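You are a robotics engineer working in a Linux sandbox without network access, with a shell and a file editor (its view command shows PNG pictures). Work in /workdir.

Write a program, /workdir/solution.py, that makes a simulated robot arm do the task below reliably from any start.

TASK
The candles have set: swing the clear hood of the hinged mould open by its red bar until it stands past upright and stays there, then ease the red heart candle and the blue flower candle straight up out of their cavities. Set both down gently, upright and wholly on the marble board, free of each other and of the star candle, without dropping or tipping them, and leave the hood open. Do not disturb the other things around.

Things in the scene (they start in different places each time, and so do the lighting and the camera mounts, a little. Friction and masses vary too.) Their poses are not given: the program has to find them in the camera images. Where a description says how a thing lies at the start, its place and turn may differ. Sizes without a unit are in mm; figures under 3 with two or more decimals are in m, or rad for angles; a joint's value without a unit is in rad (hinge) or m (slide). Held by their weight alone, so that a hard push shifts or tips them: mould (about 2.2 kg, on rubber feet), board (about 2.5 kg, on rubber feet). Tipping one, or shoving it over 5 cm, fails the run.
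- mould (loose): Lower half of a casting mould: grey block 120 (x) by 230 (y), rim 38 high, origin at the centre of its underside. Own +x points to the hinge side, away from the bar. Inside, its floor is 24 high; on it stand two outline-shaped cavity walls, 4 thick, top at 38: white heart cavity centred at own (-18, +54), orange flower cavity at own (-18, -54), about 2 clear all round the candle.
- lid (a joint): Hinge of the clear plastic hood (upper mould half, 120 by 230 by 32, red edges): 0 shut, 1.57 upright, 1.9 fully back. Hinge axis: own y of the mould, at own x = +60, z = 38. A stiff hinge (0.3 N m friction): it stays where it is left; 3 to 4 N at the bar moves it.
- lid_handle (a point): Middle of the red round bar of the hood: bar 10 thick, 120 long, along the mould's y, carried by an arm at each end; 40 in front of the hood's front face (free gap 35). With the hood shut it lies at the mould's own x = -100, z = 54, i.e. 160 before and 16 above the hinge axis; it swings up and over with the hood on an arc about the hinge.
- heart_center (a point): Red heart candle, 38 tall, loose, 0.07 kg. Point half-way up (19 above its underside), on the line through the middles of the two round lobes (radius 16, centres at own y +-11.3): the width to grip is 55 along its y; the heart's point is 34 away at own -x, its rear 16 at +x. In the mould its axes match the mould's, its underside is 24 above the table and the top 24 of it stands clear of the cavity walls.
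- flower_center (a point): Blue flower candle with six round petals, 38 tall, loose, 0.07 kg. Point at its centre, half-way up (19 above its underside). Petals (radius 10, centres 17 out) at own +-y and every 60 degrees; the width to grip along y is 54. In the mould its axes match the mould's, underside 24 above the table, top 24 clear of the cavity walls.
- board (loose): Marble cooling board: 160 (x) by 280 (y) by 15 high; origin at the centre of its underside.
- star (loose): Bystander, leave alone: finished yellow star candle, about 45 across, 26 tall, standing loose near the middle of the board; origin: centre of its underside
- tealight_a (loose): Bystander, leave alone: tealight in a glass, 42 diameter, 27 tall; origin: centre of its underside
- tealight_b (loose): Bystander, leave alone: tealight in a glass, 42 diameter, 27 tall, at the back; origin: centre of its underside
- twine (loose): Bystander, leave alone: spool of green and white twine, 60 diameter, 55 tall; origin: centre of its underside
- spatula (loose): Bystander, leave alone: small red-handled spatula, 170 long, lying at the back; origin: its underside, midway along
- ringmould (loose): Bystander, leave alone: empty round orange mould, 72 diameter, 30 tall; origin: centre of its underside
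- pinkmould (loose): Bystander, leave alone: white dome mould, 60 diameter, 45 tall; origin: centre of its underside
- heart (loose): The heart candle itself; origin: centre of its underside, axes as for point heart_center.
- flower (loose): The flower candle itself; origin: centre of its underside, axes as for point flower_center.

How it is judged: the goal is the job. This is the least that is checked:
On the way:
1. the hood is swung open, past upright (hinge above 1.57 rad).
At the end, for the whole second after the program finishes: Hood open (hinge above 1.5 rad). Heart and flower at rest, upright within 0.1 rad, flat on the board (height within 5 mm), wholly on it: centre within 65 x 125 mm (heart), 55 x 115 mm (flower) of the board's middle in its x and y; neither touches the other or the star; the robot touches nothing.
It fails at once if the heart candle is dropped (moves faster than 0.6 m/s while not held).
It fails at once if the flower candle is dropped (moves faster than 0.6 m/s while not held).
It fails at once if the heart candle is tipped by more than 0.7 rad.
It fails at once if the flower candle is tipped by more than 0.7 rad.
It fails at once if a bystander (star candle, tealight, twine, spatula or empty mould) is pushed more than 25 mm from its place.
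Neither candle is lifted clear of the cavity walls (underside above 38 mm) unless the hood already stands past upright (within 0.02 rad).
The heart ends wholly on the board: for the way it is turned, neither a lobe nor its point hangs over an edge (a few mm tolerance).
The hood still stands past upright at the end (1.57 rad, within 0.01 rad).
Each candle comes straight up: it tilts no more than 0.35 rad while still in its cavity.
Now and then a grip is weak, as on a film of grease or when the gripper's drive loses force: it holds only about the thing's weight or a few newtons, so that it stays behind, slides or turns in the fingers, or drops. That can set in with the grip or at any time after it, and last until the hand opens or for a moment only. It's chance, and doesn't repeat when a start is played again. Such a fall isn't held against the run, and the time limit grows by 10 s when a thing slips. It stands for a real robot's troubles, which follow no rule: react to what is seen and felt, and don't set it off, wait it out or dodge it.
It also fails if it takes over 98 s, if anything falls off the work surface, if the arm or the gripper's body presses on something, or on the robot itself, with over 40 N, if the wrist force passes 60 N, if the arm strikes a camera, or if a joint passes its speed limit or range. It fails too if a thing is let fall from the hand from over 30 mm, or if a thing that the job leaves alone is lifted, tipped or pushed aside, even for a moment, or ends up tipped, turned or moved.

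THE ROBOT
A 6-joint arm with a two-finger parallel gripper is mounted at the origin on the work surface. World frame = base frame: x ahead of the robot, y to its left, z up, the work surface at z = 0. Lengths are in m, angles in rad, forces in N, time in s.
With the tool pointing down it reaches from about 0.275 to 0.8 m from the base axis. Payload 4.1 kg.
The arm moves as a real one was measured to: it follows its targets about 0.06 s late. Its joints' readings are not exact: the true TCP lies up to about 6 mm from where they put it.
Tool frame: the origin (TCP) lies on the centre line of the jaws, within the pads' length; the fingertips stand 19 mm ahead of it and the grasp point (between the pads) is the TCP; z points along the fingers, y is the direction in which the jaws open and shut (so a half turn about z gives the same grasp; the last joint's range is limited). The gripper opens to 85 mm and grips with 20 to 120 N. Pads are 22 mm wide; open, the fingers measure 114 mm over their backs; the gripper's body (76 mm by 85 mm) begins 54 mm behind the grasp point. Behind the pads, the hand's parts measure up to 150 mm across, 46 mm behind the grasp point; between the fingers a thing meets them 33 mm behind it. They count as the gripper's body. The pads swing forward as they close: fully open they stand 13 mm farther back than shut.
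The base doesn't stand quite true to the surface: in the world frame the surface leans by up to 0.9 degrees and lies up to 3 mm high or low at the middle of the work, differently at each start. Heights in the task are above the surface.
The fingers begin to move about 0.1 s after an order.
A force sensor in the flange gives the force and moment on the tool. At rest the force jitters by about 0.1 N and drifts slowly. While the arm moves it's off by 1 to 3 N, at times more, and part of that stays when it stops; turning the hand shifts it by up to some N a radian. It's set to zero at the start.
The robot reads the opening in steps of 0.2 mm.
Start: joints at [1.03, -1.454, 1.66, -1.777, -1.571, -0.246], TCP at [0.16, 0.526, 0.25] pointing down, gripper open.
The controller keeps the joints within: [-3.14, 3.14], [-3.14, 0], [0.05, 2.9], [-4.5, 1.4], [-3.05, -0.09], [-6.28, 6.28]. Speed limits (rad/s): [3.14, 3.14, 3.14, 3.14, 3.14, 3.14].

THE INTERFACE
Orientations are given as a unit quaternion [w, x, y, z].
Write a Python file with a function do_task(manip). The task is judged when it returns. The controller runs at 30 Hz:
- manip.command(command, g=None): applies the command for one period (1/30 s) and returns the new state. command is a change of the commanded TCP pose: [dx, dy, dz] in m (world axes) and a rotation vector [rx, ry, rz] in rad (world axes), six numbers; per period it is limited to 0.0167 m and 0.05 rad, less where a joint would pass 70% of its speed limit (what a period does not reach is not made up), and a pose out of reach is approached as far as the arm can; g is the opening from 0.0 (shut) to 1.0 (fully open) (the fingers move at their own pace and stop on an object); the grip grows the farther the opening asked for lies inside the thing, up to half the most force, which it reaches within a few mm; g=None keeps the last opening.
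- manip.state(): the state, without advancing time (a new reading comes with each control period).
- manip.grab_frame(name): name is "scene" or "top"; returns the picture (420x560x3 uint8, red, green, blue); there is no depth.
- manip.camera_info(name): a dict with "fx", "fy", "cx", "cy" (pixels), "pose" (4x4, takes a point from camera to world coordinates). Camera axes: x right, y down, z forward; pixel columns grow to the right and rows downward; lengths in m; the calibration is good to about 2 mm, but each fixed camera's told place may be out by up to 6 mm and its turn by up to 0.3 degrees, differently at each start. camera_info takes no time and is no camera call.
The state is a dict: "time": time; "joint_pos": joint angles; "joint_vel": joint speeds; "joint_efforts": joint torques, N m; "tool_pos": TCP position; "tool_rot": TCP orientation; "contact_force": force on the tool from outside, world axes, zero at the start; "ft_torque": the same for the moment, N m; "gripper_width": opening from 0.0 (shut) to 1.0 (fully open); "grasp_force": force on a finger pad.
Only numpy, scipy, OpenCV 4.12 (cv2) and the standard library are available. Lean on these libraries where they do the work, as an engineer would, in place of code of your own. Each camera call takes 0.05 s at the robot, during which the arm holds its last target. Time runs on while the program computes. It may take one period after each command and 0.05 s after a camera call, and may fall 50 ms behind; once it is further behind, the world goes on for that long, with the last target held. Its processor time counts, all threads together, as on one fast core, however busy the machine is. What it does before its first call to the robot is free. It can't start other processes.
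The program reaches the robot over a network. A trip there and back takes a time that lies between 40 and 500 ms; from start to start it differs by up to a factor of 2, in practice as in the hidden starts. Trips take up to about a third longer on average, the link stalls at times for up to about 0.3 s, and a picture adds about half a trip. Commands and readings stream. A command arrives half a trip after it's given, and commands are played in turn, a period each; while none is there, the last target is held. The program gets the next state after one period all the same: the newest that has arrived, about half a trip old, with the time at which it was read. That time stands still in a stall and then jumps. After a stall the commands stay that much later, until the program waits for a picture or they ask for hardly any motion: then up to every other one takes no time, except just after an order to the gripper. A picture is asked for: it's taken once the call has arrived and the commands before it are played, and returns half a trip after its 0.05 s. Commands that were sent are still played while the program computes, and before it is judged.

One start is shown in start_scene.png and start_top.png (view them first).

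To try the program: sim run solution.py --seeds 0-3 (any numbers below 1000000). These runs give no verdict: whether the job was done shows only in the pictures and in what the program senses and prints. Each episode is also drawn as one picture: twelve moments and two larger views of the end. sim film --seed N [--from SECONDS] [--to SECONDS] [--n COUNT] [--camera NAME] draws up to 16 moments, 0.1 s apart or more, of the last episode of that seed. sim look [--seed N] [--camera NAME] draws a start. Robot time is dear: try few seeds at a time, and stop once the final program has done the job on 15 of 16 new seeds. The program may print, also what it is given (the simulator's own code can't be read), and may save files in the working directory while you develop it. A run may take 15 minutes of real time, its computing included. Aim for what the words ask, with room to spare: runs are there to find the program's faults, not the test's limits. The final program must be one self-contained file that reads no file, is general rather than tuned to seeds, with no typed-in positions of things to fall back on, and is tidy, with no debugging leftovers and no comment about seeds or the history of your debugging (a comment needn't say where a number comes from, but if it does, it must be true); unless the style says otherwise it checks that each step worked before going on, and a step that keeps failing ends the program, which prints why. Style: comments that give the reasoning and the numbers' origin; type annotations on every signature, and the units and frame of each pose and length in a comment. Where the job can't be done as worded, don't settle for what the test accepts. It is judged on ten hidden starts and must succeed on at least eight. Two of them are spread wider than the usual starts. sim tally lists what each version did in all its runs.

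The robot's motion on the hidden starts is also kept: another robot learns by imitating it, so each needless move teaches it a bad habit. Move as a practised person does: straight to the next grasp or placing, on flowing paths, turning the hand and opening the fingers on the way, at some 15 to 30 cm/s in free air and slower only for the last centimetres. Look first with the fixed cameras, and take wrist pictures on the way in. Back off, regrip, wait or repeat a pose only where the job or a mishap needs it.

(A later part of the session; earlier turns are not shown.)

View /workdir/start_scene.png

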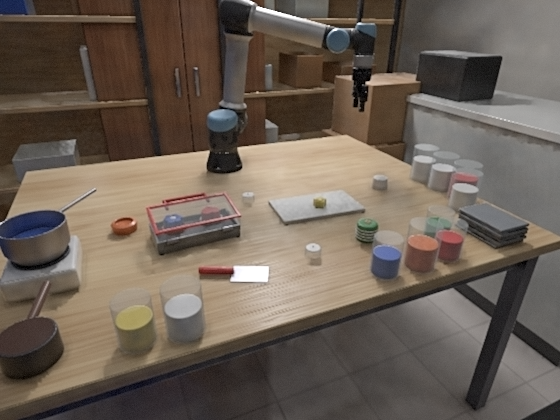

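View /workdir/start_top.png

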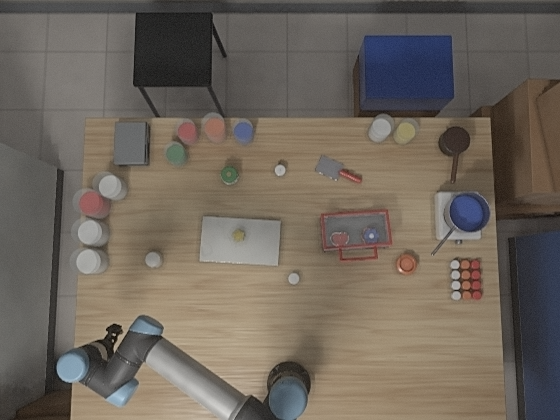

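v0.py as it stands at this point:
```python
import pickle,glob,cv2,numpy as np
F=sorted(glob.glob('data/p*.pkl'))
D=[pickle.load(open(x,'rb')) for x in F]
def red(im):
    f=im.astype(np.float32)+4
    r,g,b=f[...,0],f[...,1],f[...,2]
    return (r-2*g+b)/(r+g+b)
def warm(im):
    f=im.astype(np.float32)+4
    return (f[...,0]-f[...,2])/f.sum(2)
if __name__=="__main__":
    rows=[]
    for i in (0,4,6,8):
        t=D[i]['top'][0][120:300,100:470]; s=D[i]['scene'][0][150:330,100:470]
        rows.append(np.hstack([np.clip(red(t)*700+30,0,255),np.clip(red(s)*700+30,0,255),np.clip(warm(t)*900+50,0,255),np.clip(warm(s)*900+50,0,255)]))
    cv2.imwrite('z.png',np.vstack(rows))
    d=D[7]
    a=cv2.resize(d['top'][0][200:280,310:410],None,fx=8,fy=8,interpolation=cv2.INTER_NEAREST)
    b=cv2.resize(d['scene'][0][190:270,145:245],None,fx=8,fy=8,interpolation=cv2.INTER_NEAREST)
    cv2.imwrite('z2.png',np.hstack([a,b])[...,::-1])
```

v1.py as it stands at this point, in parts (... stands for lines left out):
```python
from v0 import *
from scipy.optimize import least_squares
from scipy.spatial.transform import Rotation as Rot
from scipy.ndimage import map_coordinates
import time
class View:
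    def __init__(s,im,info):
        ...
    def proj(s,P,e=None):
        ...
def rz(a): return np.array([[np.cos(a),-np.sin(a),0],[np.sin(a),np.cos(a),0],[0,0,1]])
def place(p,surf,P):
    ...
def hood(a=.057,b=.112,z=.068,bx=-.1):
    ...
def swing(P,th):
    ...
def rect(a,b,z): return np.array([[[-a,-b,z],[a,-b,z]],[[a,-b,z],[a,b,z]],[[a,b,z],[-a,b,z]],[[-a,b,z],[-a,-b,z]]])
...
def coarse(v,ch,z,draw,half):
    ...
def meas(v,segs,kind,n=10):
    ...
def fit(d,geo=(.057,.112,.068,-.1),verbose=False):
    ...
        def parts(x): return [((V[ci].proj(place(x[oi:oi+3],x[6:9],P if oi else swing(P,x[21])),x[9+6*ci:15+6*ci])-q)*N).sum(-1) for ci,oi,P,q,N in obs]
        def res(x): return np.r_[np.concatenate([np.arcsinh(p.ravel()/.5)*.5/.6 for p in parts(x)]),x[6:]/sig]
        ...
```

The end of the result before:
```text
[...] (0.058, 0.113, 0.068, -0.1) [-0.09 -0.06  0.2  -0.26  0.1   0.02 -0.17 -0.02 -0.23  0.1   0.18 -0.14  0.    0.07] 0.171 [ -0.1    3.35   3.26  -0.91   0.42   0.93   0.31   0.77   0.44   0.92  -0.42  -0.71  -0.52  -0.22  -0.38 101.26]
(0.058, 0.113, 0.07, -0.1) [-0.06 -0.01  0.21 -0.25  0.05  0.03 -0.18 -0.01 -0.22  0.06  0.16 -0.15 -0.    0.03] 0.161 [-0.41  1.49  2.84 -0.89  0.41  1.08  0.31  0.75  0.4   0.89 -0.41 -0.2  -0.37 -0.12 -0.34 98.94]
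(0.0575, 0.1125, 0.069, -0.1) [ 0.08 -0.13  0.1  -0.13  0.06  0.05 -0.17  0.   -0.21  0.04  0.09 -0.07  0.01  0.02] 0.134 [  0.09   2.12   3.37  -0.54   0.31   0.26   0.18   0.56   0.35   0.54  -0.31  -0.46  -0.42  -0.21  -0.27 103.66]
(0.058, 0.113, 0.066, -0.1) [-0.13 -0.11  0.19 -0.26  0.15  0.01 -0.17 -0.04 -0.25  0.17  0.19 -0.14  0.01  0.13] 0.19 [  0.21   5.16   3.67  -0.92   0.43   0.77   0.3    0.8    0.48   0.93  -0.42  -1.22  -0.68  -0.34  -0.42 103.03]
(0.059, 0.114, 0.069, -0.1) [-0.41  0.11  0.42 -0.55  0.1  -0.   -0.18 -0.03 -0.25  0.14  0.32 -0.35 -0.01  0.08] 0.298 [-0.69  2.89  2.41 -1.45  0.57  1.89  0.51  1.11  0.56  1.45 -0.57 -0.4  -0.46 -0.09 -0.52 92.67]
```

```bash
cd /workdir; cat > logger.py <<'E'


# ---- dev logging wrapper
import pickle as _pk, time as _tm, traceback as _tb
class _Log:
    def __init__(s,m): s.m=m; s.rows=[]; s.pics=[]
    def command(s,c,g=None):
        st=s.m.command(c,g); s.rows.append((np.array(c,float),g,st)); return st
    def state(s): return s.m.state()
    def camera_info(s,n): return s.m.camera_info(n)
    def grab_frame(s,n):
        im=s.m.grab_frame(n); s.pics.append((n,len(s.rows),im,s.m.camera_info(n),s.m.state())); return im
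_do=do_task
def do_task(manip):
    L=_Log(manip)
    try: _do(L)
    except Exception: print(_tb.format_exc())
    finally: _pk.dump((L.rows,L.pics),open("logs/l%d.pkl"%_tm.time_ns(),"wb"))
E
mkdir -p logs
python3 - <<'E'
s=open('v1.py').read().split('if __name__')[0].replace("from v0 import *","import cv2,numpy as np\n"+open('v0.py').read().split("F]\n")[1].split("if __name__")[0])
s+='''
class Arm:
    def __init__(s,m):
        s.m=m; s.st=m.state(); s.p=np.array(s.st['tool_pos']); R=Rot.from_quat(s.st['tool_rot'],scalar_first=True).as_matrix(); s.yaw=np.arctan2(R[1,1],R[0,1]); s.g=1.
    def step(s,p,yaw=None,g=None):
        yaw=s.yaw if yaw is None else yaw
        s.st=s.m.command([*(p-s.p),0,0,yaw-s.yaw],g); s.p=np.array(p); s.yaw=yaw
    def go(s,p,T,yaw=None,g=None,stop=None,lin=False):
        p0=s.p.copy(); y0=s.yaw; yaw=y0 if yaw is None else yaw; n=int(T*30)
        for i in range(1,n+1):
            u=i/n; u=u if lin else u*u*(3-2*u)
            s.step(p0+(p-p0)*u,y0+(yaw-y0)*u,g)
            if stop and stop(): return True
    def wait(s,T,g=None):
        for i in range(int(T*30)): s.step(s.p,None,g)
    def F(s): return np.array(s.st['contact_force'])
    def pics(s): s.m.grab_frame('top'); s.m.grab_frame('scene')
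def do_task(m):
    np.set_printoptions(precision=4,suppress=True)
    d={}
    for n in ("top","scene"):
        d[n]=[m.grab_frame(n)]; d[n+"_info"]=m.camera_info(n)
    x=fit(d,(.058,.112,.070,-.1))[2]; print(x)
    M=lambda P: place(x[:3],x[6:9],np.array(P,float)); B=lambda P: place(x[3:6],x[6:9],np.array(P,float))
    bar=lambda th: M(swing(np.array([-.1,0,.054]),th))
    a=Arm(m); up=np.array([0,0,1.]); th=x[21]; ex=rz(x[2])[:,0]; ey=rz(x[2])[:,1]
    a.go(bar(th)+.05*up,3,x[2],31/85); a.wait(.3); F0=a.F()
    a.go(bar(th)-.002*up,1.5,stop=lambda:(a.F()-F0)[2]>5); a.wait(.3); a.pics(); F0=a.F()
    for w in np.linspace(31,7,60):
        a.step(a.p+ex*np.clip((a.F()-F0)@ex*2e-5,-5e-4,5e-4),None,w/85)
    for i in range(20): a.step(a.p+ex*np.clip((a.F()-F0)@ex*2e-5,-5e-4,5e-4))
    off=a.p-bar(th); print('off',off@ex,a.st['gripper_width']*85,a.st['grasp_force']); a.pics()
    for u in np.linspace(0,1,90): a.step(bar(th+(1.75-th)*u*u*(3-2*u))+off)
    a.wait(.4); a.pics(); a.wait(.5,36/85); a.go(a.p+.04*up,.6); off=ex*(off@ex)
    h=M([-.018,.054,.062])+off
    a.go(h+.15*up,1.8,x[2]-np.pi/2,1.); a.go(h+.02*up,1); a.go(h-.003*up,.7); a.wait(.3); a.pics(); F0=a.F()
    for w in np.linspace(85,52,60):
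        a.step(a.p+ey*np.clip((a.F()-F0)@ey*2e-5,-5e-4,5e-4),None,w/85)
    for i in range(15): a.step(a.p+ey*np.clip((a.F()-F0)@ey*2e-5,-5e-4,5e-4))
    print('yoff',(a.p-h)@ey,a.st['gripper_width']*85,a.st['grasp_force']); a.pics()
    a.go(a.p+.05*up,1.2); a.wait(.3)
    b=B([0,.095,.015+.038-.003])+off
    a.go(b+.06*up,2.5); a.go(b+.012*up,.8); a.wait(.3); F0=a.F(); a.pics()
    a.go(b-.012*up,2.4,stop=lambda:(a.F()-F0)[2]>4,lin=True); print('z',a.p-b); a.wait(.5); a.wait(.6,.85); a.go(a.p+.08*up,.8); a.pics()
'''
open('exp.py','w').write(s+open('logger.py').read())
E
sim run exp.py --seeds 3
cat > plot.py <<'E'
import pickle,glob,sys,numpy as np,cv2
def load(i=-1): return pickle.load(open(sorted(glob.glob('logs/*.pkl'))[i],'rb'))
def plot(i=-1,t0=0,t1=1e9,out='z.png'):
    rows,pics=load(i); rows=[r for r in rows if t0<=r[2]['time']<=t1]
    t=np.array([r[2]['time'] for r in rows]); g=lambda k:np.array([r[2][k] for r in rows]).reshape(len(rows),-1)
    P=g('tool_pos'); sp=np.r_[0,np.linalg.norm(np.diff(P,axis=0),axis=1)/np.maximum(np.diff(t),.01)]
    gc=np.array([np.nan if r[1] is None else r[1] for r in rows])
    S=[('F',g('contact_force')),('T',g('ft_torque')),('width',np.c_[g('gripper_width')*85,gc*85]),('grasp',g('grasp_force')),('z mm',P[:,2:]*1000),('speed',np.c_[sp,[np.linalg.norm(r[0][:3])*30 for r in rows]])]
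    W=1600;ims=[]
    for name,A in S:
        H=340 if name=='F' else 170
        im=np.full((H,W,3),255,np.uint8); lo,hi=np.nanmin(A),np.nanmax(A)+1e-6; X=60+(t-t[0])/(t[-1]-t[0])*(W-70)
        st=1 if t[-1]-t[0]>6 else .2
        for k in np.arange(np.ceil(t[0]),t[-1],st):
            x=int(60+(k-t[0])/(t[-1]-t[0])*(W-70)); cv2.line(im,(x,0),(x,H),(225,)*3); cv2.putText(im,'%g'%round(k,1),(x,H-3),0,.35,(0,0,0))
        for v in np.linspace(lo,hi,7):
            y=int(H-15-(v-lo)/(hi-lo)*(H-25)); cv2.line(im,(55,y),(W,y),(225,)*3); cv2.putText(im,'%.3g'%v,(0,y+3),0,.4,(0,0,0))
        for j in range(A.shape[1]):
            ok=~np.isnan(A[:,j]); cv2.polylines(im,[np.c_[X,H-15-(A[:,j]-lo)/(hi-lo)*(H-25)][ok].astype(np.int32)],False,[(0,0,255),(0,160,0),(255,0,0)][j],1,cv2.LINE_AA)
        cv2.putText(im,name,(70,15),0,.5,(0,0,0)); ims.append(im)
    cv2.imwrite(out,np.vstack(ims))
if __name__=="__main__": plot(int(sys.argv[1]) if len(sys.argv)>1 else -1,*map(float,sys.argv[2:4]))
E
python3 plot.py
```

View /workdir/z.png

```text
seed 3: ran (31.69 s, 0.41 s of it while the program computed)
  peaks (forces smoothed over 0.04 s; joint_speed as a share of its limit): {'wrist_N': 53.56, 'joint_speed': 0.45}
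  printed:
    [ 0.5293 -0.2228  0.0463  0.4421  0.0987 -0.1684 -0.0009  0.0057 -0.0011
     -0.0004  0.0012 -0.0003  0.001   0.0002  0.      0.0004 -0.0012  0.0023
      0.0007  0.0022  0.0008  0.2607]
    off 0.00024871713648169067 7.9495901639344275 48.28471899032593
    yoff 0.004057180138473097 52.72687353629976 40.174609422683716
    z [0.    0.    0.001]
seed 3 drawn, picture: /workdir/pics/film_13_3.png
1 run
```

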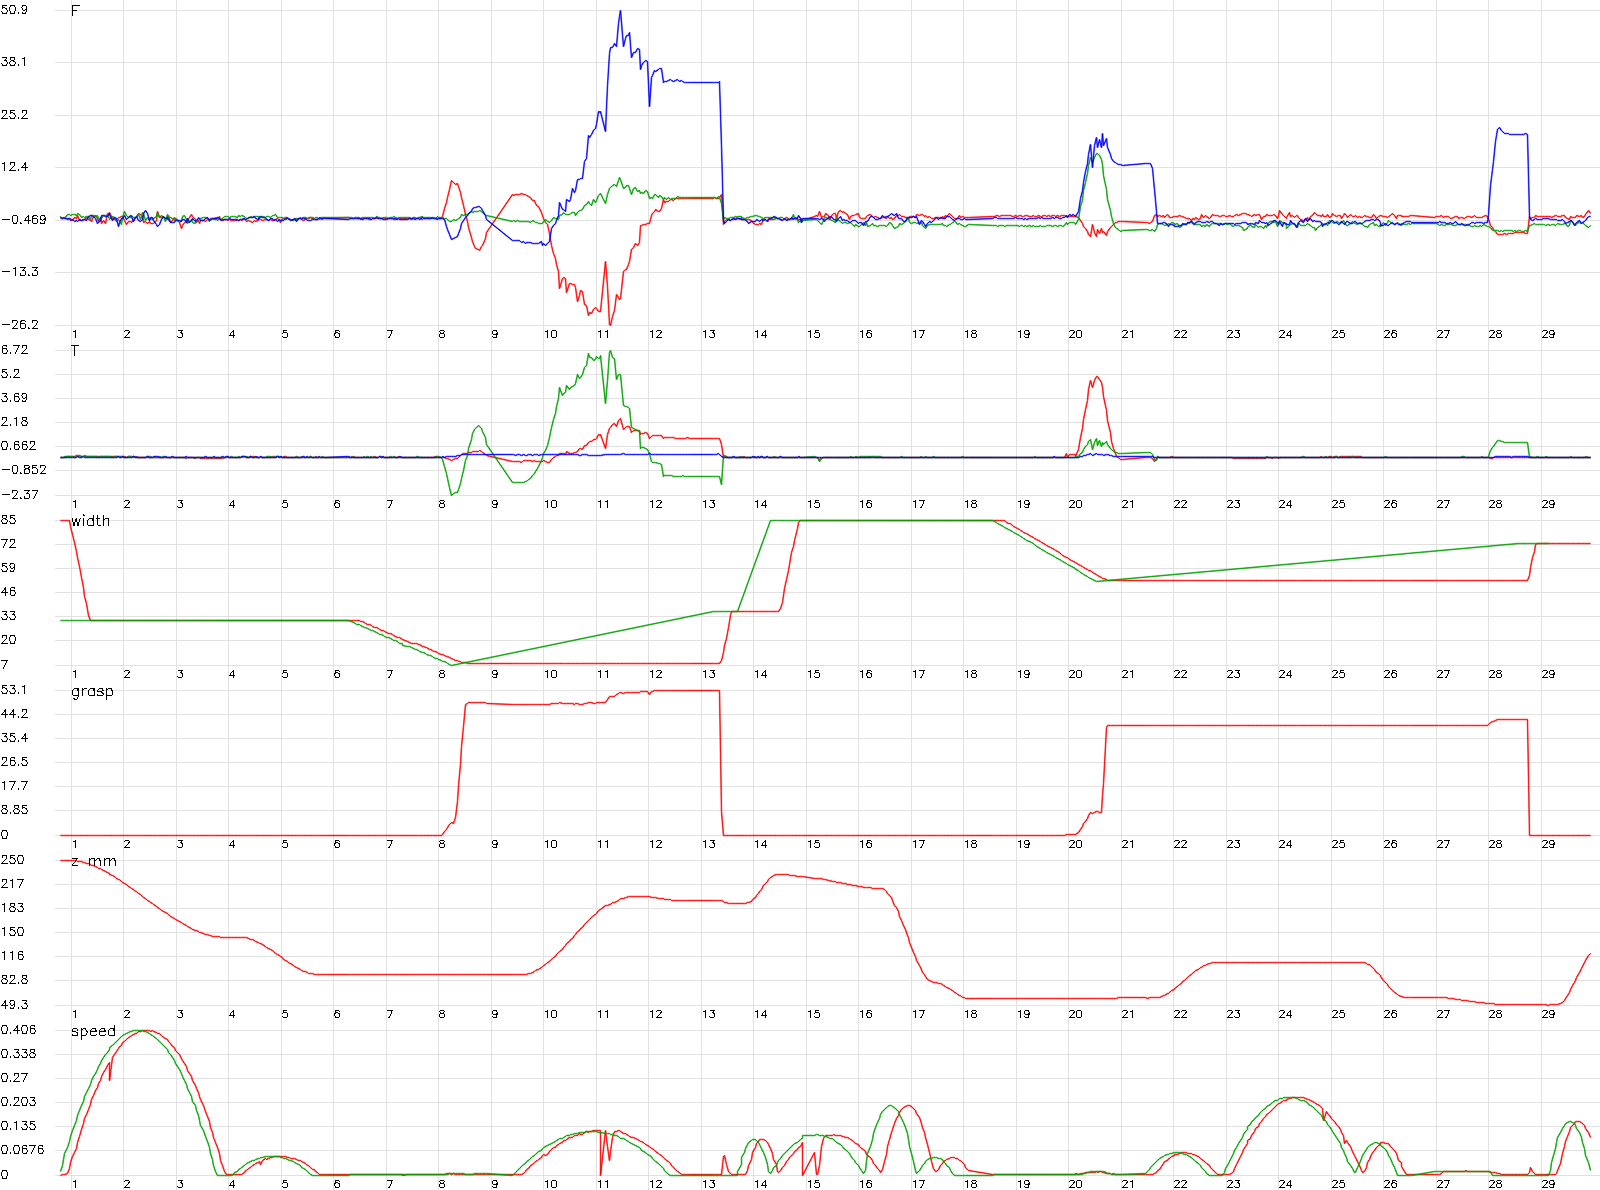

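View /workdir/pics/film_13_3.png

```bash
cd /workdir; python3 - <<'E'
from plot import *
rows,pics=load()
sc=[p for p in pics if p[0]=='scene'][1:]; tp=[p for p in pics if p[0]=='top'][1:]
def crop(p,h=50,k=4):
    I=p[3]; q=(p[4]['tool_pos']-I['pose'][:3,3])@I['pose'][:3,:3]; u,v=int(q[0]/q[2]*I['fx']+I['cx']),int(q[1]/q[2]*I['fy']+I['cy'])
    im=cv2.resize(p[2][v-h:v+h,u-h:u+h],None,fx=k,fy=k,interpolation=cv2.INTER_CUBIC); cv2.circle(im,(h*k,h*k),2,(0,255,0)); return im
A=[crop(p) for p in sc]+[crop(p) for p in tp]; print(len(A)); A+=[A[0]*0]*2
cv2.imwrite('z2.png',np.vstack([np.hstack(A[i:i+4]) for i in range(0,16,4)])[...,::-1])
np.set_printoptions(precision=2,suppress=True,linewidth=200)
P=rows[0][2]['tool_pos']+np.cumsum([r[0][:3] for r in rows],0)
for r,p in zip(rows,P):
    s=r[2]
    if 7.9<s['time']<8.7 or 19.8<s['time']<20.9 or 27.8<s['time']<28.3: print(round(s['time'],2),p*1000,s['tool_pos']*1000,s['contact_force'],round(s['gripper_width']*85,1),r[1] and round(r[1]*85,1),round(s['grasp_force'],1))
E
```

View /workdir/z2.png

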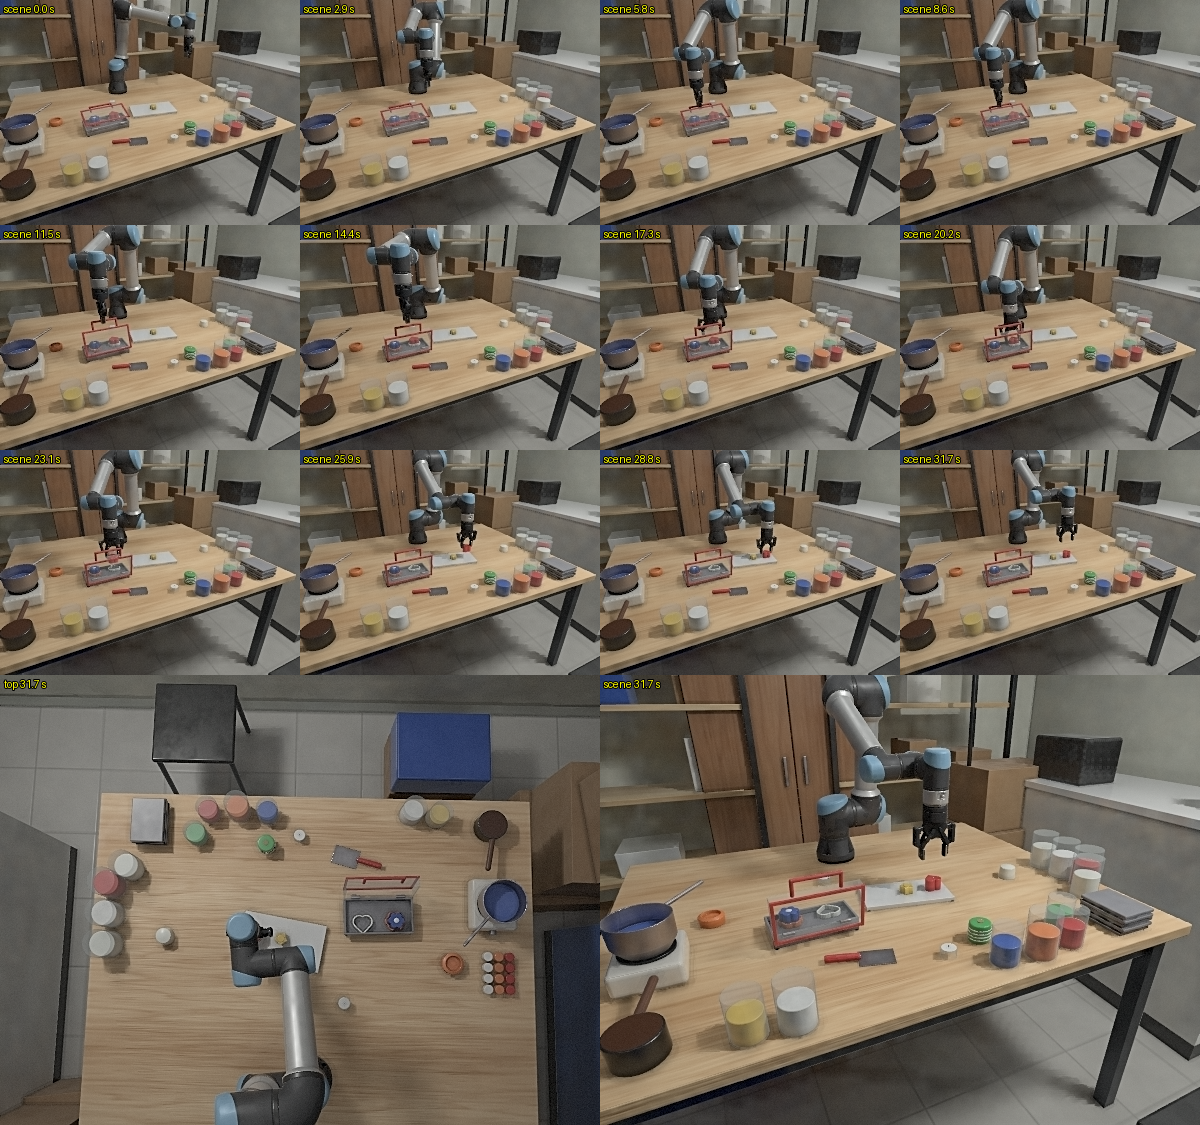

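```text
14
7.91 [ 438.3  -226.86   91.34] [ 438.31 -226.85   91.35] [-0.05  0.04 -0.09] 14.4 11.1 0.0
7.93 [ 438.3  -226.86   91.34] [ 438.29 -226.85   91.33] [-0.03 -0.03 -0.02] 14.1 10.7 0.0
7.97 [ 438.3  -226.86   91.34] [ 438.3  -226.85   91.35] [-0.09  0.29 -0.34] 13.6 10.3 0.0
8.0 [ 438.3  -226.86   91.34] [ 438.3  -226.85   91.35] [-0.11  0.17 -0.03] 13.3 9.8 0.0
8.05 [ 438.3  -226.86   91.34] [ 438.32 -226.88   91.37] [-0.12  0.04 -0.11] 12.8 9.4 0.0
8.07 [ 438.29 -226.86   91.34] [ 438.3  -226.85   91.33] [ 0.46  0.03 -0.16] 12.5 9.0 0.3
8.11 [ 438.3  -226.86   91.34] [ 438.36 -226.86   91.37] [ 2.29 -0.06 -0.44] 12.0 8.6 1.1
8.15 [ 438.35 -226.85   91.34] [ 438.48 -226.83   91.4 ] [ 3.84 -0.19 -1.94] 11.5 8.2 2.0
8.17 [ 438.43 -226.85   91.34] [ 438.53 -226.81   91.42] [ 5.06 -0.24 -2.71] 11.4 7.8 2.6
8.21 [ 438.53 -226.84   91.34] [ 438.67 -226.81   91.44] [ 7.05 -0.88 -4.12] 10.9 7.4 3.7
8.25 [ 438.67 -226.84   91.34] [ 438.78 -226.82   91.45] [ 9.09 -0.75 -5.34] 10.4 7.0 4.6
8.28 [ 438.85 -226.83   91.34] [ 438.87 -226.77   91.44] [ 8.63 -0.28 -5.09] 10.1 None 4.4
8.32 [ 439.03 -226.82   91.34] [ 438.9  -226.76   91.45] [ 8.18 -0.62 -4.82] 9.6 None 6.4
8.35 [ 439.19 -226.81   91.34] [ 438.91 -226.72   91.42] [ 8.56 -0.42 -4.39] 9.4 None 12.3
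8.38 [ 439.36 -226.81   91.34] [ 438.97 -226.73   91.46] [ 7.65 -0.14 -3.66] 9.1 None 18.1
8.42 [ 439.52 -226.8    91.34] [ 439.   -226.7    91.45] [ 6.2   0.24 -2.5 ] 8.8 None 25.8
8.44 [ 439.64 -226.79   91.34] [ 439.04 -226.71   91.44] [ 5.06  0.78 -1.25] 8.6 None 32.3
8.47 [ 439.75 -226.79   91.34] [ 439.09 -226.71   91.43] [ 3.02  0.65 -0.63] 8.3 None 39.7
8.52 [ 439.81 -226.79   91.34] [ 439.14 -226.7    91.4 ] [0.77 0.97 0.16] 8.1 None 47.8
8.54 [ 439.83 -226.78   91.34] [ 439.18 -226.72   91.4 ] [-0.75  0.85  0.58] 7.9 None 48.3
8.57 [ 439.81 -226.79   91.34] [ 439.21 -226.7    91.32] [-2.33  1.03  1.09] 7.9 None 48.4
8.62 [ 439.77 -226.79   91.34] [ 439.28 -226.72   91.3 ] [-4.71  1.5   1.65] 7.9 None 48.5
8.65 [ 439.68 -226.79   91.34] [ 439.3  -226.71   91.26] [-5.8   1.4   2.39] 7.9 None 48.5
8.68 [ 439.56 -226.8    91.34] [ 439.32 -226.69   91.2 ] [-6.98  1.72  2.65] 7.9 None 48.6
19.82 [ 508.7  -169.86   57.98] [ 508.72 -169.81   57.98] [ 0.41 -1.84 -0.05] 67.3 63.7 0.0
19.86 [ 508.7  -169.87   57.98] [ 508.7  -169.81   57.98] [ 0.59 -1.89 -0.09] 66.7 63.2 0.0
19.89 [ 508.7  -169.88   57.98] [ 508.72 -169.84   58.  ] [ 0.55 -2.05  0.05] 66.0 62.6 0.0
19.93 [ 508.7  -169.89   57.98] [ 508.74 -169.83   58.02] [ 0.56 -1.79  0.2 ] 65.5 62.1 0.0
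19.95 [ 508.7  -169.89   57.98] [ 508.71 -169.83   57.98] [ 0.42 -1.03  0.69] 65.1 61.5 0.4
19.98 [ 508.7  -169.88   57.98] [ 508.73 -169.85   58.  ] [ 0.41 -1.56  0.17] 64.6 60.9 0.0
20.02 [ 508.7  -169.88   57.98] [ 508.74 -169.82   58.02] [ 0.49 -1.18  0.78] 63.9 60.4 0.3
20.06 [ 508.7  -169.88   57.98] [ 508.74 -169.87   58.01] [ 0.35 -1.16  0.75] 63.3 59.8 0.3
20.09 [ 508.7  -169.87   57.98] [ 508.74 -169.84   58.  ] [ 0.35 -1.2   0.83] 62.8 59.3 0.3
20.12 [ 508.7  -169.86   57.98] [ 508.74 -169.86   58.01] [ 0.44 -1.3   0.5 ] 62.1 58.7 0.3
20.13 [ 508.7  -169.86   57.98] [ 508.74 -169.83   58.01] [ 0.46 -1.46  0.31] 62.1 58.2 0.2
20.18 [ 508.7  -169.86   57.98] [ 508.74 -169.83   58.01] [ 0.26 -0.33  1.71] 61.2 57.6 0.9
20.23 [ 508.7  -169.83   57.98] [ 508.8  -169.67   58.06] [-0.69  2.9   4.86] 60.5 57.0 2.1
20.26 [ 508.7  -169.74   57.98] [ 508.85 -169.5    58.1 ] [-1.22  4.34  6.64] 60.0 56.5 3.0
20.29 [ 508.69 -169.63   57.98] [ 508.89 -169.34   58.16] [-2.01  6.7   8.81] 59.5 55.9 4.1
20.32 [ 508.68 -169.46   57.98] [ 508.93 -169.16   58.22] [-2.52  8.79 11.36] 58.9 55.4 5.1
20.36 [ 508.68 -169.25   57.98] [ 508.99 -168.94   58.27] [-3.21 10.85 13.38] 58.4 54.8 6.1
20.38 [ 508.66 -169.     57.98] [ 509.03 -168.81   58.34] [-3.98 12.81 15.66] 57.9 54.2 7.2
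20.41 [ 508.65 -168.71   57.98] [ 509.06 -168.66   58.37] [-4.47 14.76 17.94] 57.6 53.7 8.1
20.46 [ 508.63 -168.38   57.98] [ 509.12 -168.3    58.5 ] [-1.54 13.49 12.49] 56.8 53.1 7.8
20.49 [ 508.62 -168.08   57.98] [ 509.13 -168.02   58.47] [-3.54 14.89 17.64] 56.3 52.6 8.2
20.52 [ 508.61 -167.75   57.98] [ 509.17 -167.74   58.52] [-4.57 15.74 19.78] 55.6 52.0 8.6
20.55 [ 508.59 -167.4    57.98] [ 509.16 -167.54   58.53] [-2.75 15.84 17.2 ] 55.2 None 8.8
20.59 [ 508.57 -167.05   57.98] [ 509.2  -167.17   58.58] [-3.76 15.37 19.13] 54.5 None 8.3
20.62 [ 508.56 -166.71   57.98] [ 509.16 -166.87   58.54] [-2.61 14.43 17.18] 54.0 None 8.2
20.64 [ 508.54 -166.39   57.98] [ 509.19 -166.8    58.59] [-3.54 13.2  20.67] 53.7 None 14.3
20.67 [ 508.53 -166.09   57.98] [ 509.19 -166.68   58.68] [-3.39 10.34 17.83] 53.5 None 18.8
20.73 [ 508.52 -165.85   57.98] [ 509.24 -166.52   58.88] [-4.18  6.92 19.37] 52.9 None 39.3
20.75 [ 508.51 -165.68   57.98] [ 509.19 -166.42   58.88] [-3.3   4.66 17.33] 52.7 None 40.1
20.79 [ 508.5  -165.55   57.98] [ 509.2  -166.3    58.94] [-2.24  1.92 15.54] 52.7 None 40.1
20.82 [ 508.5  -165.48   57.98] [ 509.18 -166.21   58.96] [-1.94  0.39 14.64] 52.7 None 40.2
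20.86 [ 508.5  -165.44   57.98] [ 509.17 -166.11   58.98] [-1.47 -1.4  13.92] 52.7 None 40.2
20.89 [ 508.5  -165.44   57.98] [ 509.17 -166.02   58.99] [-1.15 -2.24 13.63] 52.7 None 40.2
27.81 [457.92 192.45  51.64] [457.88 192.46  53.07] [ 0.15 -2.05 -1.19] 52.7 None 40.2
27.84 [457.92 192.45  51.31] [457.86 192.46  52.7 ] [ 0.19 -1.83 -1.15] 52.7 None 40.2
27.87 [457.92 192.45  50.98] [457.88 192.45  52.47] [ 0.24 -2.08 -1.04] 52.7 None 40.2
27.9 [457.92 192.45  50.64] [457.88 192.46  52.14] [ 0.37 -1.68 -1.37] 52.7 None 40.2
27.93 [457.92 192.45  50.31] [457.88 192.45  51.81] [ 0.7  -1.91 -1.11] 52.7 None 40.2
27.98 [457.92 192.45  49.98] [457.88 192.45  51.4 ] [ 0.44 -2.17 -1.17] 52.7 None 40.2
28.01 [457.92 192.45  49.64] [457.87 192.45  51.03] [-0.19 -2.1   0.98] 52.7 None 40.5
28.04 [457.92 192.45  49.31] [458.03 192.45  50.87] [-1.8  -2.39  8.06] 52.7 None 41.0
28.07 [457.92 192.45  49.31] [458.22 192.49  50.77] [-2.22 -2.95 11.83] 52.7 None 41.4
28.09 [457.92 192.45  49.31] [458.29 192.49  50.7 ] [-2.79 -2.93 13.88] 52.7 None 41.6
28.14 [457.92 192.45  49.31] [458.58 192.55  50.61] [-3.34 -3.13 18.82] 52.7 None 42.0
28.17 [457.92 192.45  49.31] [458.68 192.58  50.54] [-4.02 -3.13 21.64] 52.7 None 42.3
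28.21 [457.92 192.45  49.31] [458.84 192.59  50.52] [-4.06 -3.35 22.14] 52.7 None 42.3
28.24 [457.92 192.45  49.31] [458.87 192.62  50.53] [-4.03 -3.11 21.35] 52.7 None 42.3
28.27 [457.92 192.45  49.31] [458.85 192.6   50.52] [-4.04 -3.27 21.09] 52.7 None 42.3
```

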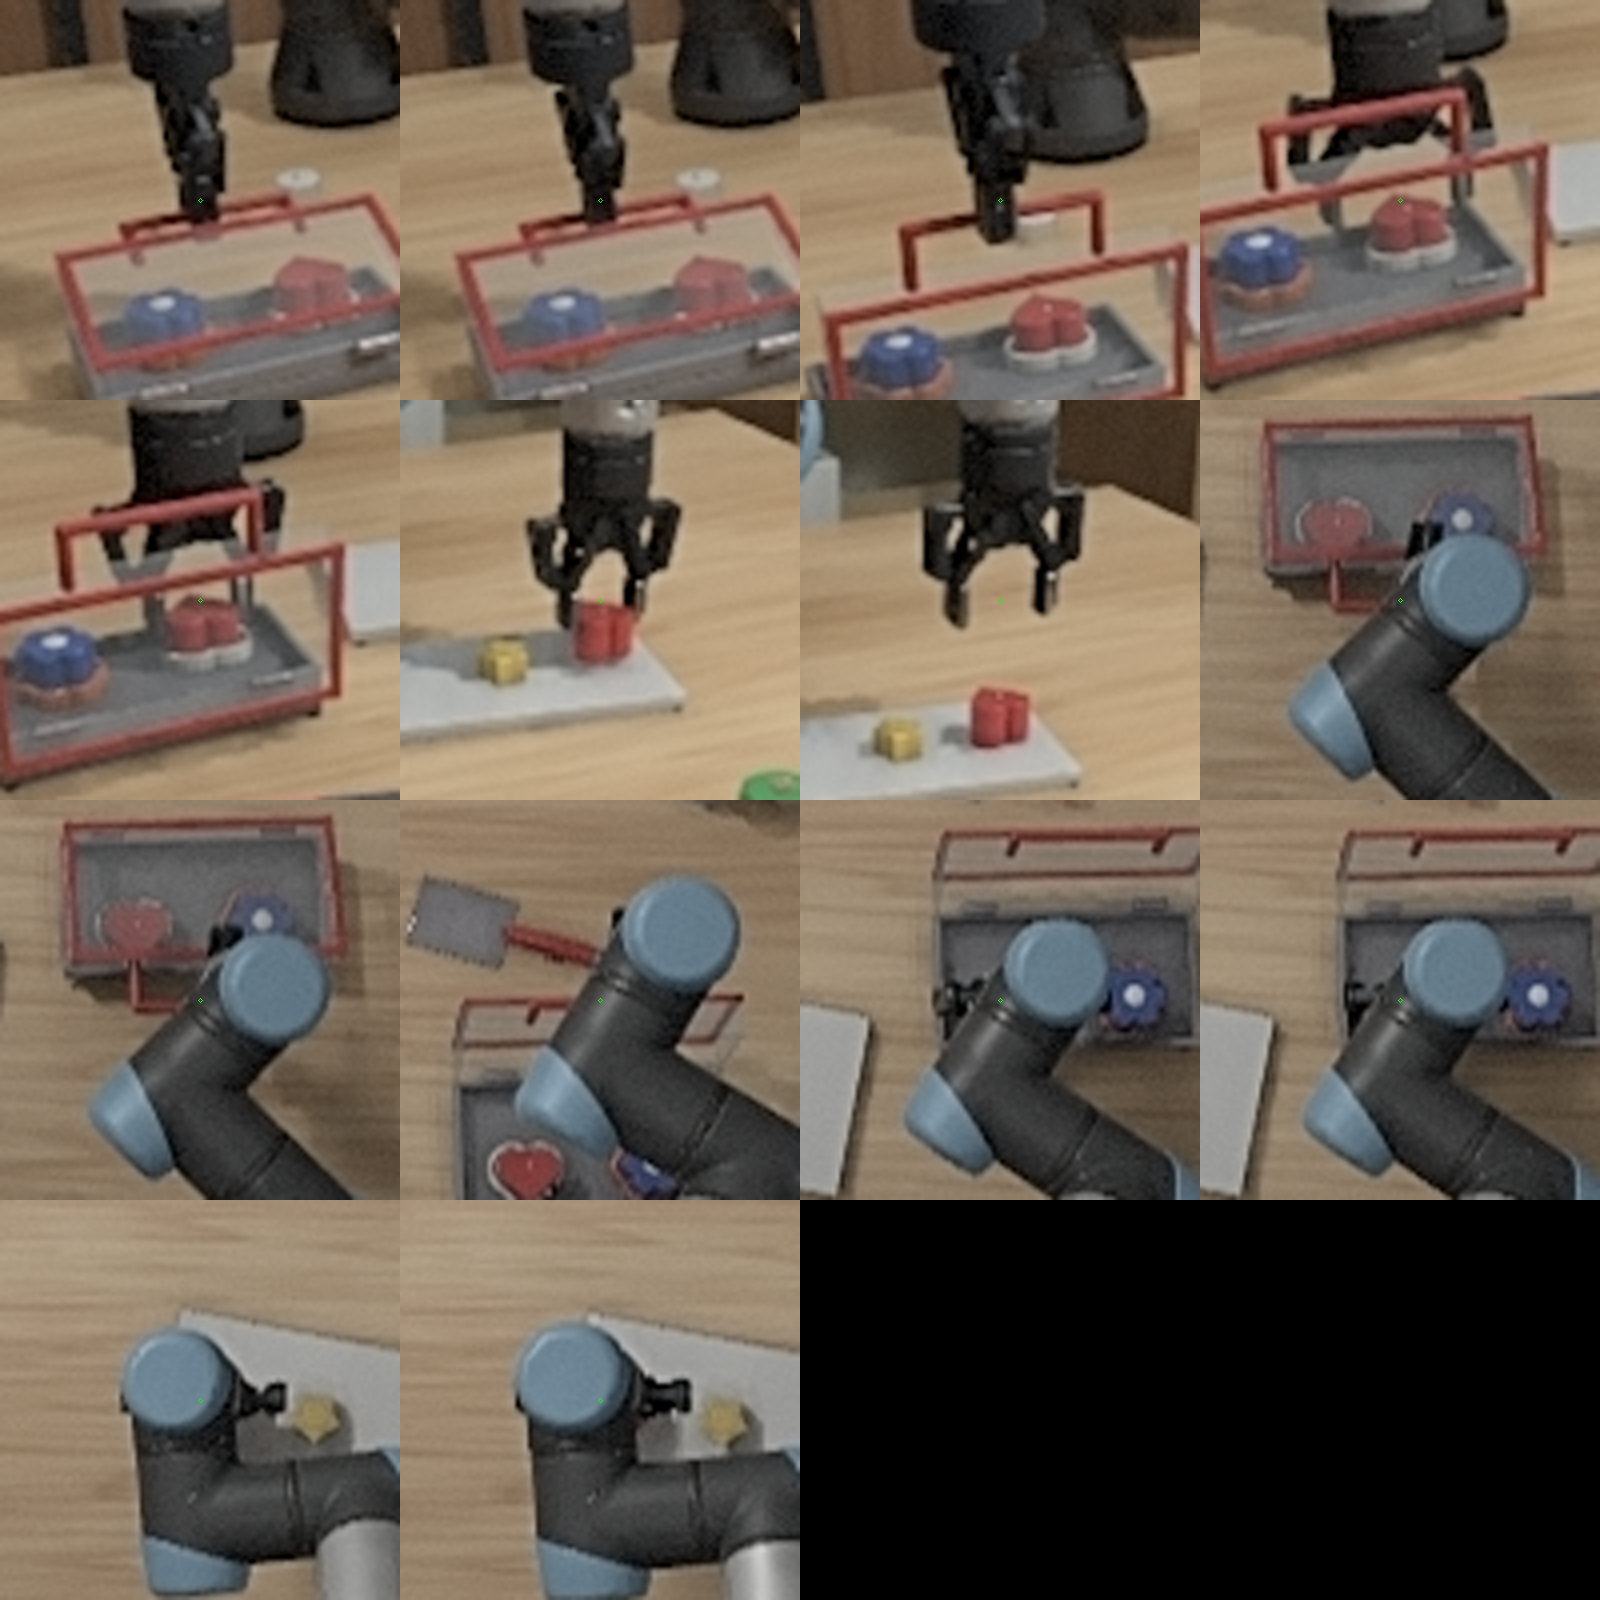

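```bash
cd /workdir; cat > v3.py <<'E'
from v1 import *
from plot import load
np.set_printoptions(precision=2,suppress=True,linewidth=200)
rows,pics=load()
def cap(v,tcp,h=.30,r=.038):
    f=v.im.astype(np.float32)+4; ch=(f[...,1]-f[...,0])/f.sum(2)
    c=v.proj(tcp+[0,0,h]); R=r*v.f[0]/(((tcp+[0,0,h])-v.t)@v.R)[2]
    a=np.linspace(0,2*np.pi,40,endpoint=False); N=np.c_[np.cos(a),np.sin(a)]; s=np.arange(-6,6.1,.25)
    for it in range(3):
        q=c+N[:,None]*(R+s)[None,:,None]; pr=map_coordinates(ch,[q[...,1],q[...,0]],order=1); g=-np.gradient(pr,axis=1)
        w=np.clip(g-.5*g.max(1,keepdims=True),0,None); off=(w*s).sum(1)/w.sum(1)
        o=least_squares(lambda z:N@z[:2]+z[2]-off,np.zeros(3),loss='cauchy',f_scale=.4); c=c+o.x[:2]; R+=o.x[2]
    return c,R,np.median(abs(o.fun))
obs=[]
for p in pics:
    if p[0]=='top':
        v=View(p[2],p[3]); c,R,e=cap(v,p[4]['tool_pos']); obs.append((v,p[4]['tool_pos'],c)); print(p[4]['tool_pos'],c-v.proj(p[4]['tool_pos']+[0,0,.3]),R*(v.t[2]-p[4]['tool_pos'][2]-.3)/v.f[0]*1000,e)
o=least_squares(lambda z:np.concatenate([v.proj(t+[z[0],z[1],z[2]])-c for v,t,c in obs]),[0,0,.3]); print(o.x*1000,o.fun)
for d in D:
    v=View(d['top'][0],d['top_info']); t=np.array([.15979,.52625,.2503]); c,R,e=cap(v,t); print(c-v.proj(t+[0,0,.3]),R,e)
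d=D[0]
a=cv2.resize(d['top'][0][180:300,400:520],None,fx=6,fy=6);b=cv2.resize(d['scene'][0][160:280,0:120],None,fx=6,fy=6)
cv2.imwrite('z.png',np.hstack([a,b])[...,::-1])
E
python3 v3.py
```

View /workdir/z.png

```text
[0.16 0.53 0.25] [ 4.01 -1.88] 41.83786073339094 0.6577779193111953
[ 0.44 -0.23  0.09] [0.43 0.49] 40.81766641420267 0.402288911154696
[ 0.44 -0.23  0.09] [0.46 0.55] 40.6865992227465 0.4286771918860699
[ 0.63 -0.22  0.19] [1.31 2.6 ] 37.93863528838897 0.34054164713492907
[ 0.51 -0.17  0.06] [1.98 1.07] 41.34451207510137 0.45949030490517484
[ 0.51 -0.17  0.06] [1.6  1.17] 41.03118347044042 0.4051698279164142
[0.46 0.19 0.06] [3.68 0.97] 39.50284878409191 0.28115718604668144
[0.46 0.19 0.13] [3.83 1.27] 39.70242045290525 0.21749016387616255
[ -0.86  -6.06 282.59] [ 1.46  1.21  0.63  0.21  0.6   0.15 -0.23 -0.86 -0.69 -0.1  -0.29 -0.19 -0.87 -0.17 -0.85 -0.4 ]
[-3.09  2.01] 16.589087983890522 0.48955168885091627
[-1.1  -3.54] 17.001371034837312 0.52752327821869
[ 1.52 -3.72] 18.586751053362327 0.43104410424168893
[ 4.   -1.87] 17.009937067280372 0.657404816460565
[2.22 0.34] 17.002566293243724 0.6643450493110646
[ 0.42 -1.82] 17.325095467241706 0.45199602192547156
[3.54 0.26] 17.609657455310302 0.8582646807285821
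[4.29 0.08] 16.695139434200748 1.0912616441821057
[ 2.53 -1.47] 17.654841928260915 0.6379851623700762
[-0.76 -4.88] 16.54432991514672 0.5839611909277382
[ 0.41 -0.7 ] 16.401403873125073 0.7384371369878657
[2.15 2.75] 17.40890046778631 0.6288379774636472
```

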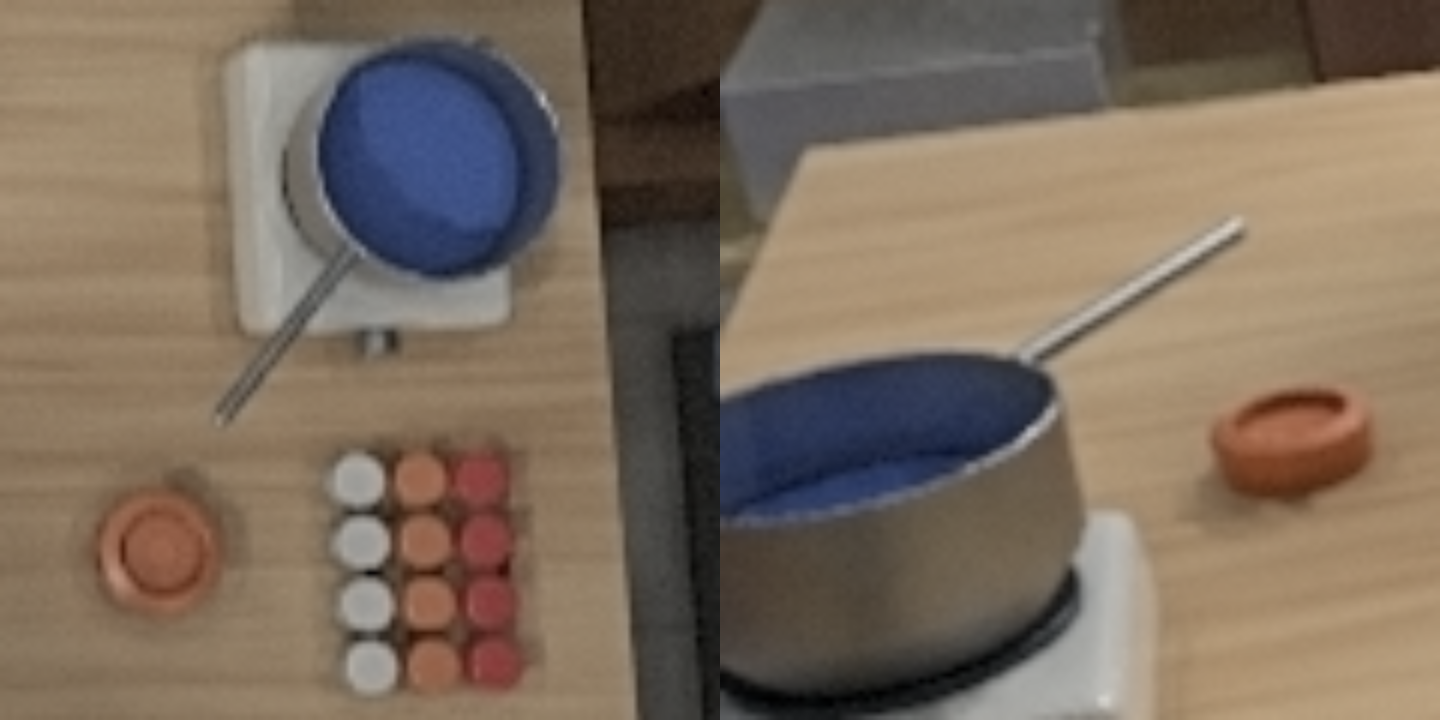

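```bash
cd /workdir; sed -i 's|ch=(f\[...,1\]-f\[...,0\])/f.sum(2)|ch=(f[...,1]-f[...,0])|' v3.py; cat >> v3.py <<'E'
V=[View(d[n][0],d[n+'_info']) for n in('top','scene')]
print(least_squares(lambda p:np.r_[V[0].proj(p)-[436.7,250.3],V[1].proj(p)-[86.7,197]],[.5,-.5,.1]).x*1000)
ims=[]
for v,t,c in obs:
    M=np.array([[8,0,200-8*c[0]],[0,8,200-8*c[1]]]); im=cv2.warpAffine(v.im,M,(400,400),flags=cv2.INTER_CUBIC); cv2.circle(im,(200,200),int(8*.039*500/(v.t[2]-t[2]-.3)),(255,0,0)); ims.append(im)
cv2.imwrite('z.png',np.vstack([np.hstack(ims[:4]),np.hstack(ims[4:])])[...,::-1])
E
python3 v3.py
```

View /workdir/z.png

```text
[0.16 0.53 0.25] [ 2.69 -1.48] 37.67530791654382 0.40599114016187354
[ 0.44 -0.23  0.09] [1.46 0.92] 37.72633085795995 0.4363553468483957
[ 0.44 -0.23  0.09] [1.68 0.71] 37.48420322249044 0.31050541821855154
[ 0.63 -0.22  0.19] [1.92 2.13] 36.49428632923732 0.20105888498913108
[ 0.51 -0.17  0.06] [1.66 0.31] 37.0517179527338 0.175424867965485
[ 0.51 -0.17  0.06] [1.52 0.5 ] 37.03072253172603 0.15226674239076698
[0.46 0.19 0.06] [2.89 0.06] 36.468911230533365 0.17466267625378312
[0.46 0.19 0.13] [ 3.03 -0.05] 36.33016647504034 0.3028611764350714
[ -0.37  -5.8  291.77] [ 1.13  1.18  0.1  -0.57 -0.12 -0.37 -0.29 -1.29 -0.03  0.17  0.12 -0.02 -0.53  0.33 -0.53  0.47]
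[-2.87  1.59] 15.490079141821372 0.22508306020820218
[-0.5  -3.35] 15.85087278157723 0.3653507907901632
[ 0.27 -4.08] 15.645754840538347 0.42482413776907796
[ 2.67 -1.48] 15.3170168069105 0.4063140609280722
[ 2.12 -0.47] 15.586367810554952 0.45366935664678165
[ 0.65 -1.93] 15.671109466597882 0.4959551698193079
[3.13 1.16] 15.594088050957803 0.4550066731373438
[ 3.25 -0.14] 15.710940346395217 0.47122353380253273
[ 2.7  -1.68] 16.04736514954264 0.413153908130669
[-0.59 -4.41] 15.403559013310826 0.3594749094526721
[ 0.58 -1.27] 15.231105104246112 0.25726182116564017
[2.53 2.33] 15.790574010670568 0.5521782421904641
[ 433.29 -464.61  145.23]
```

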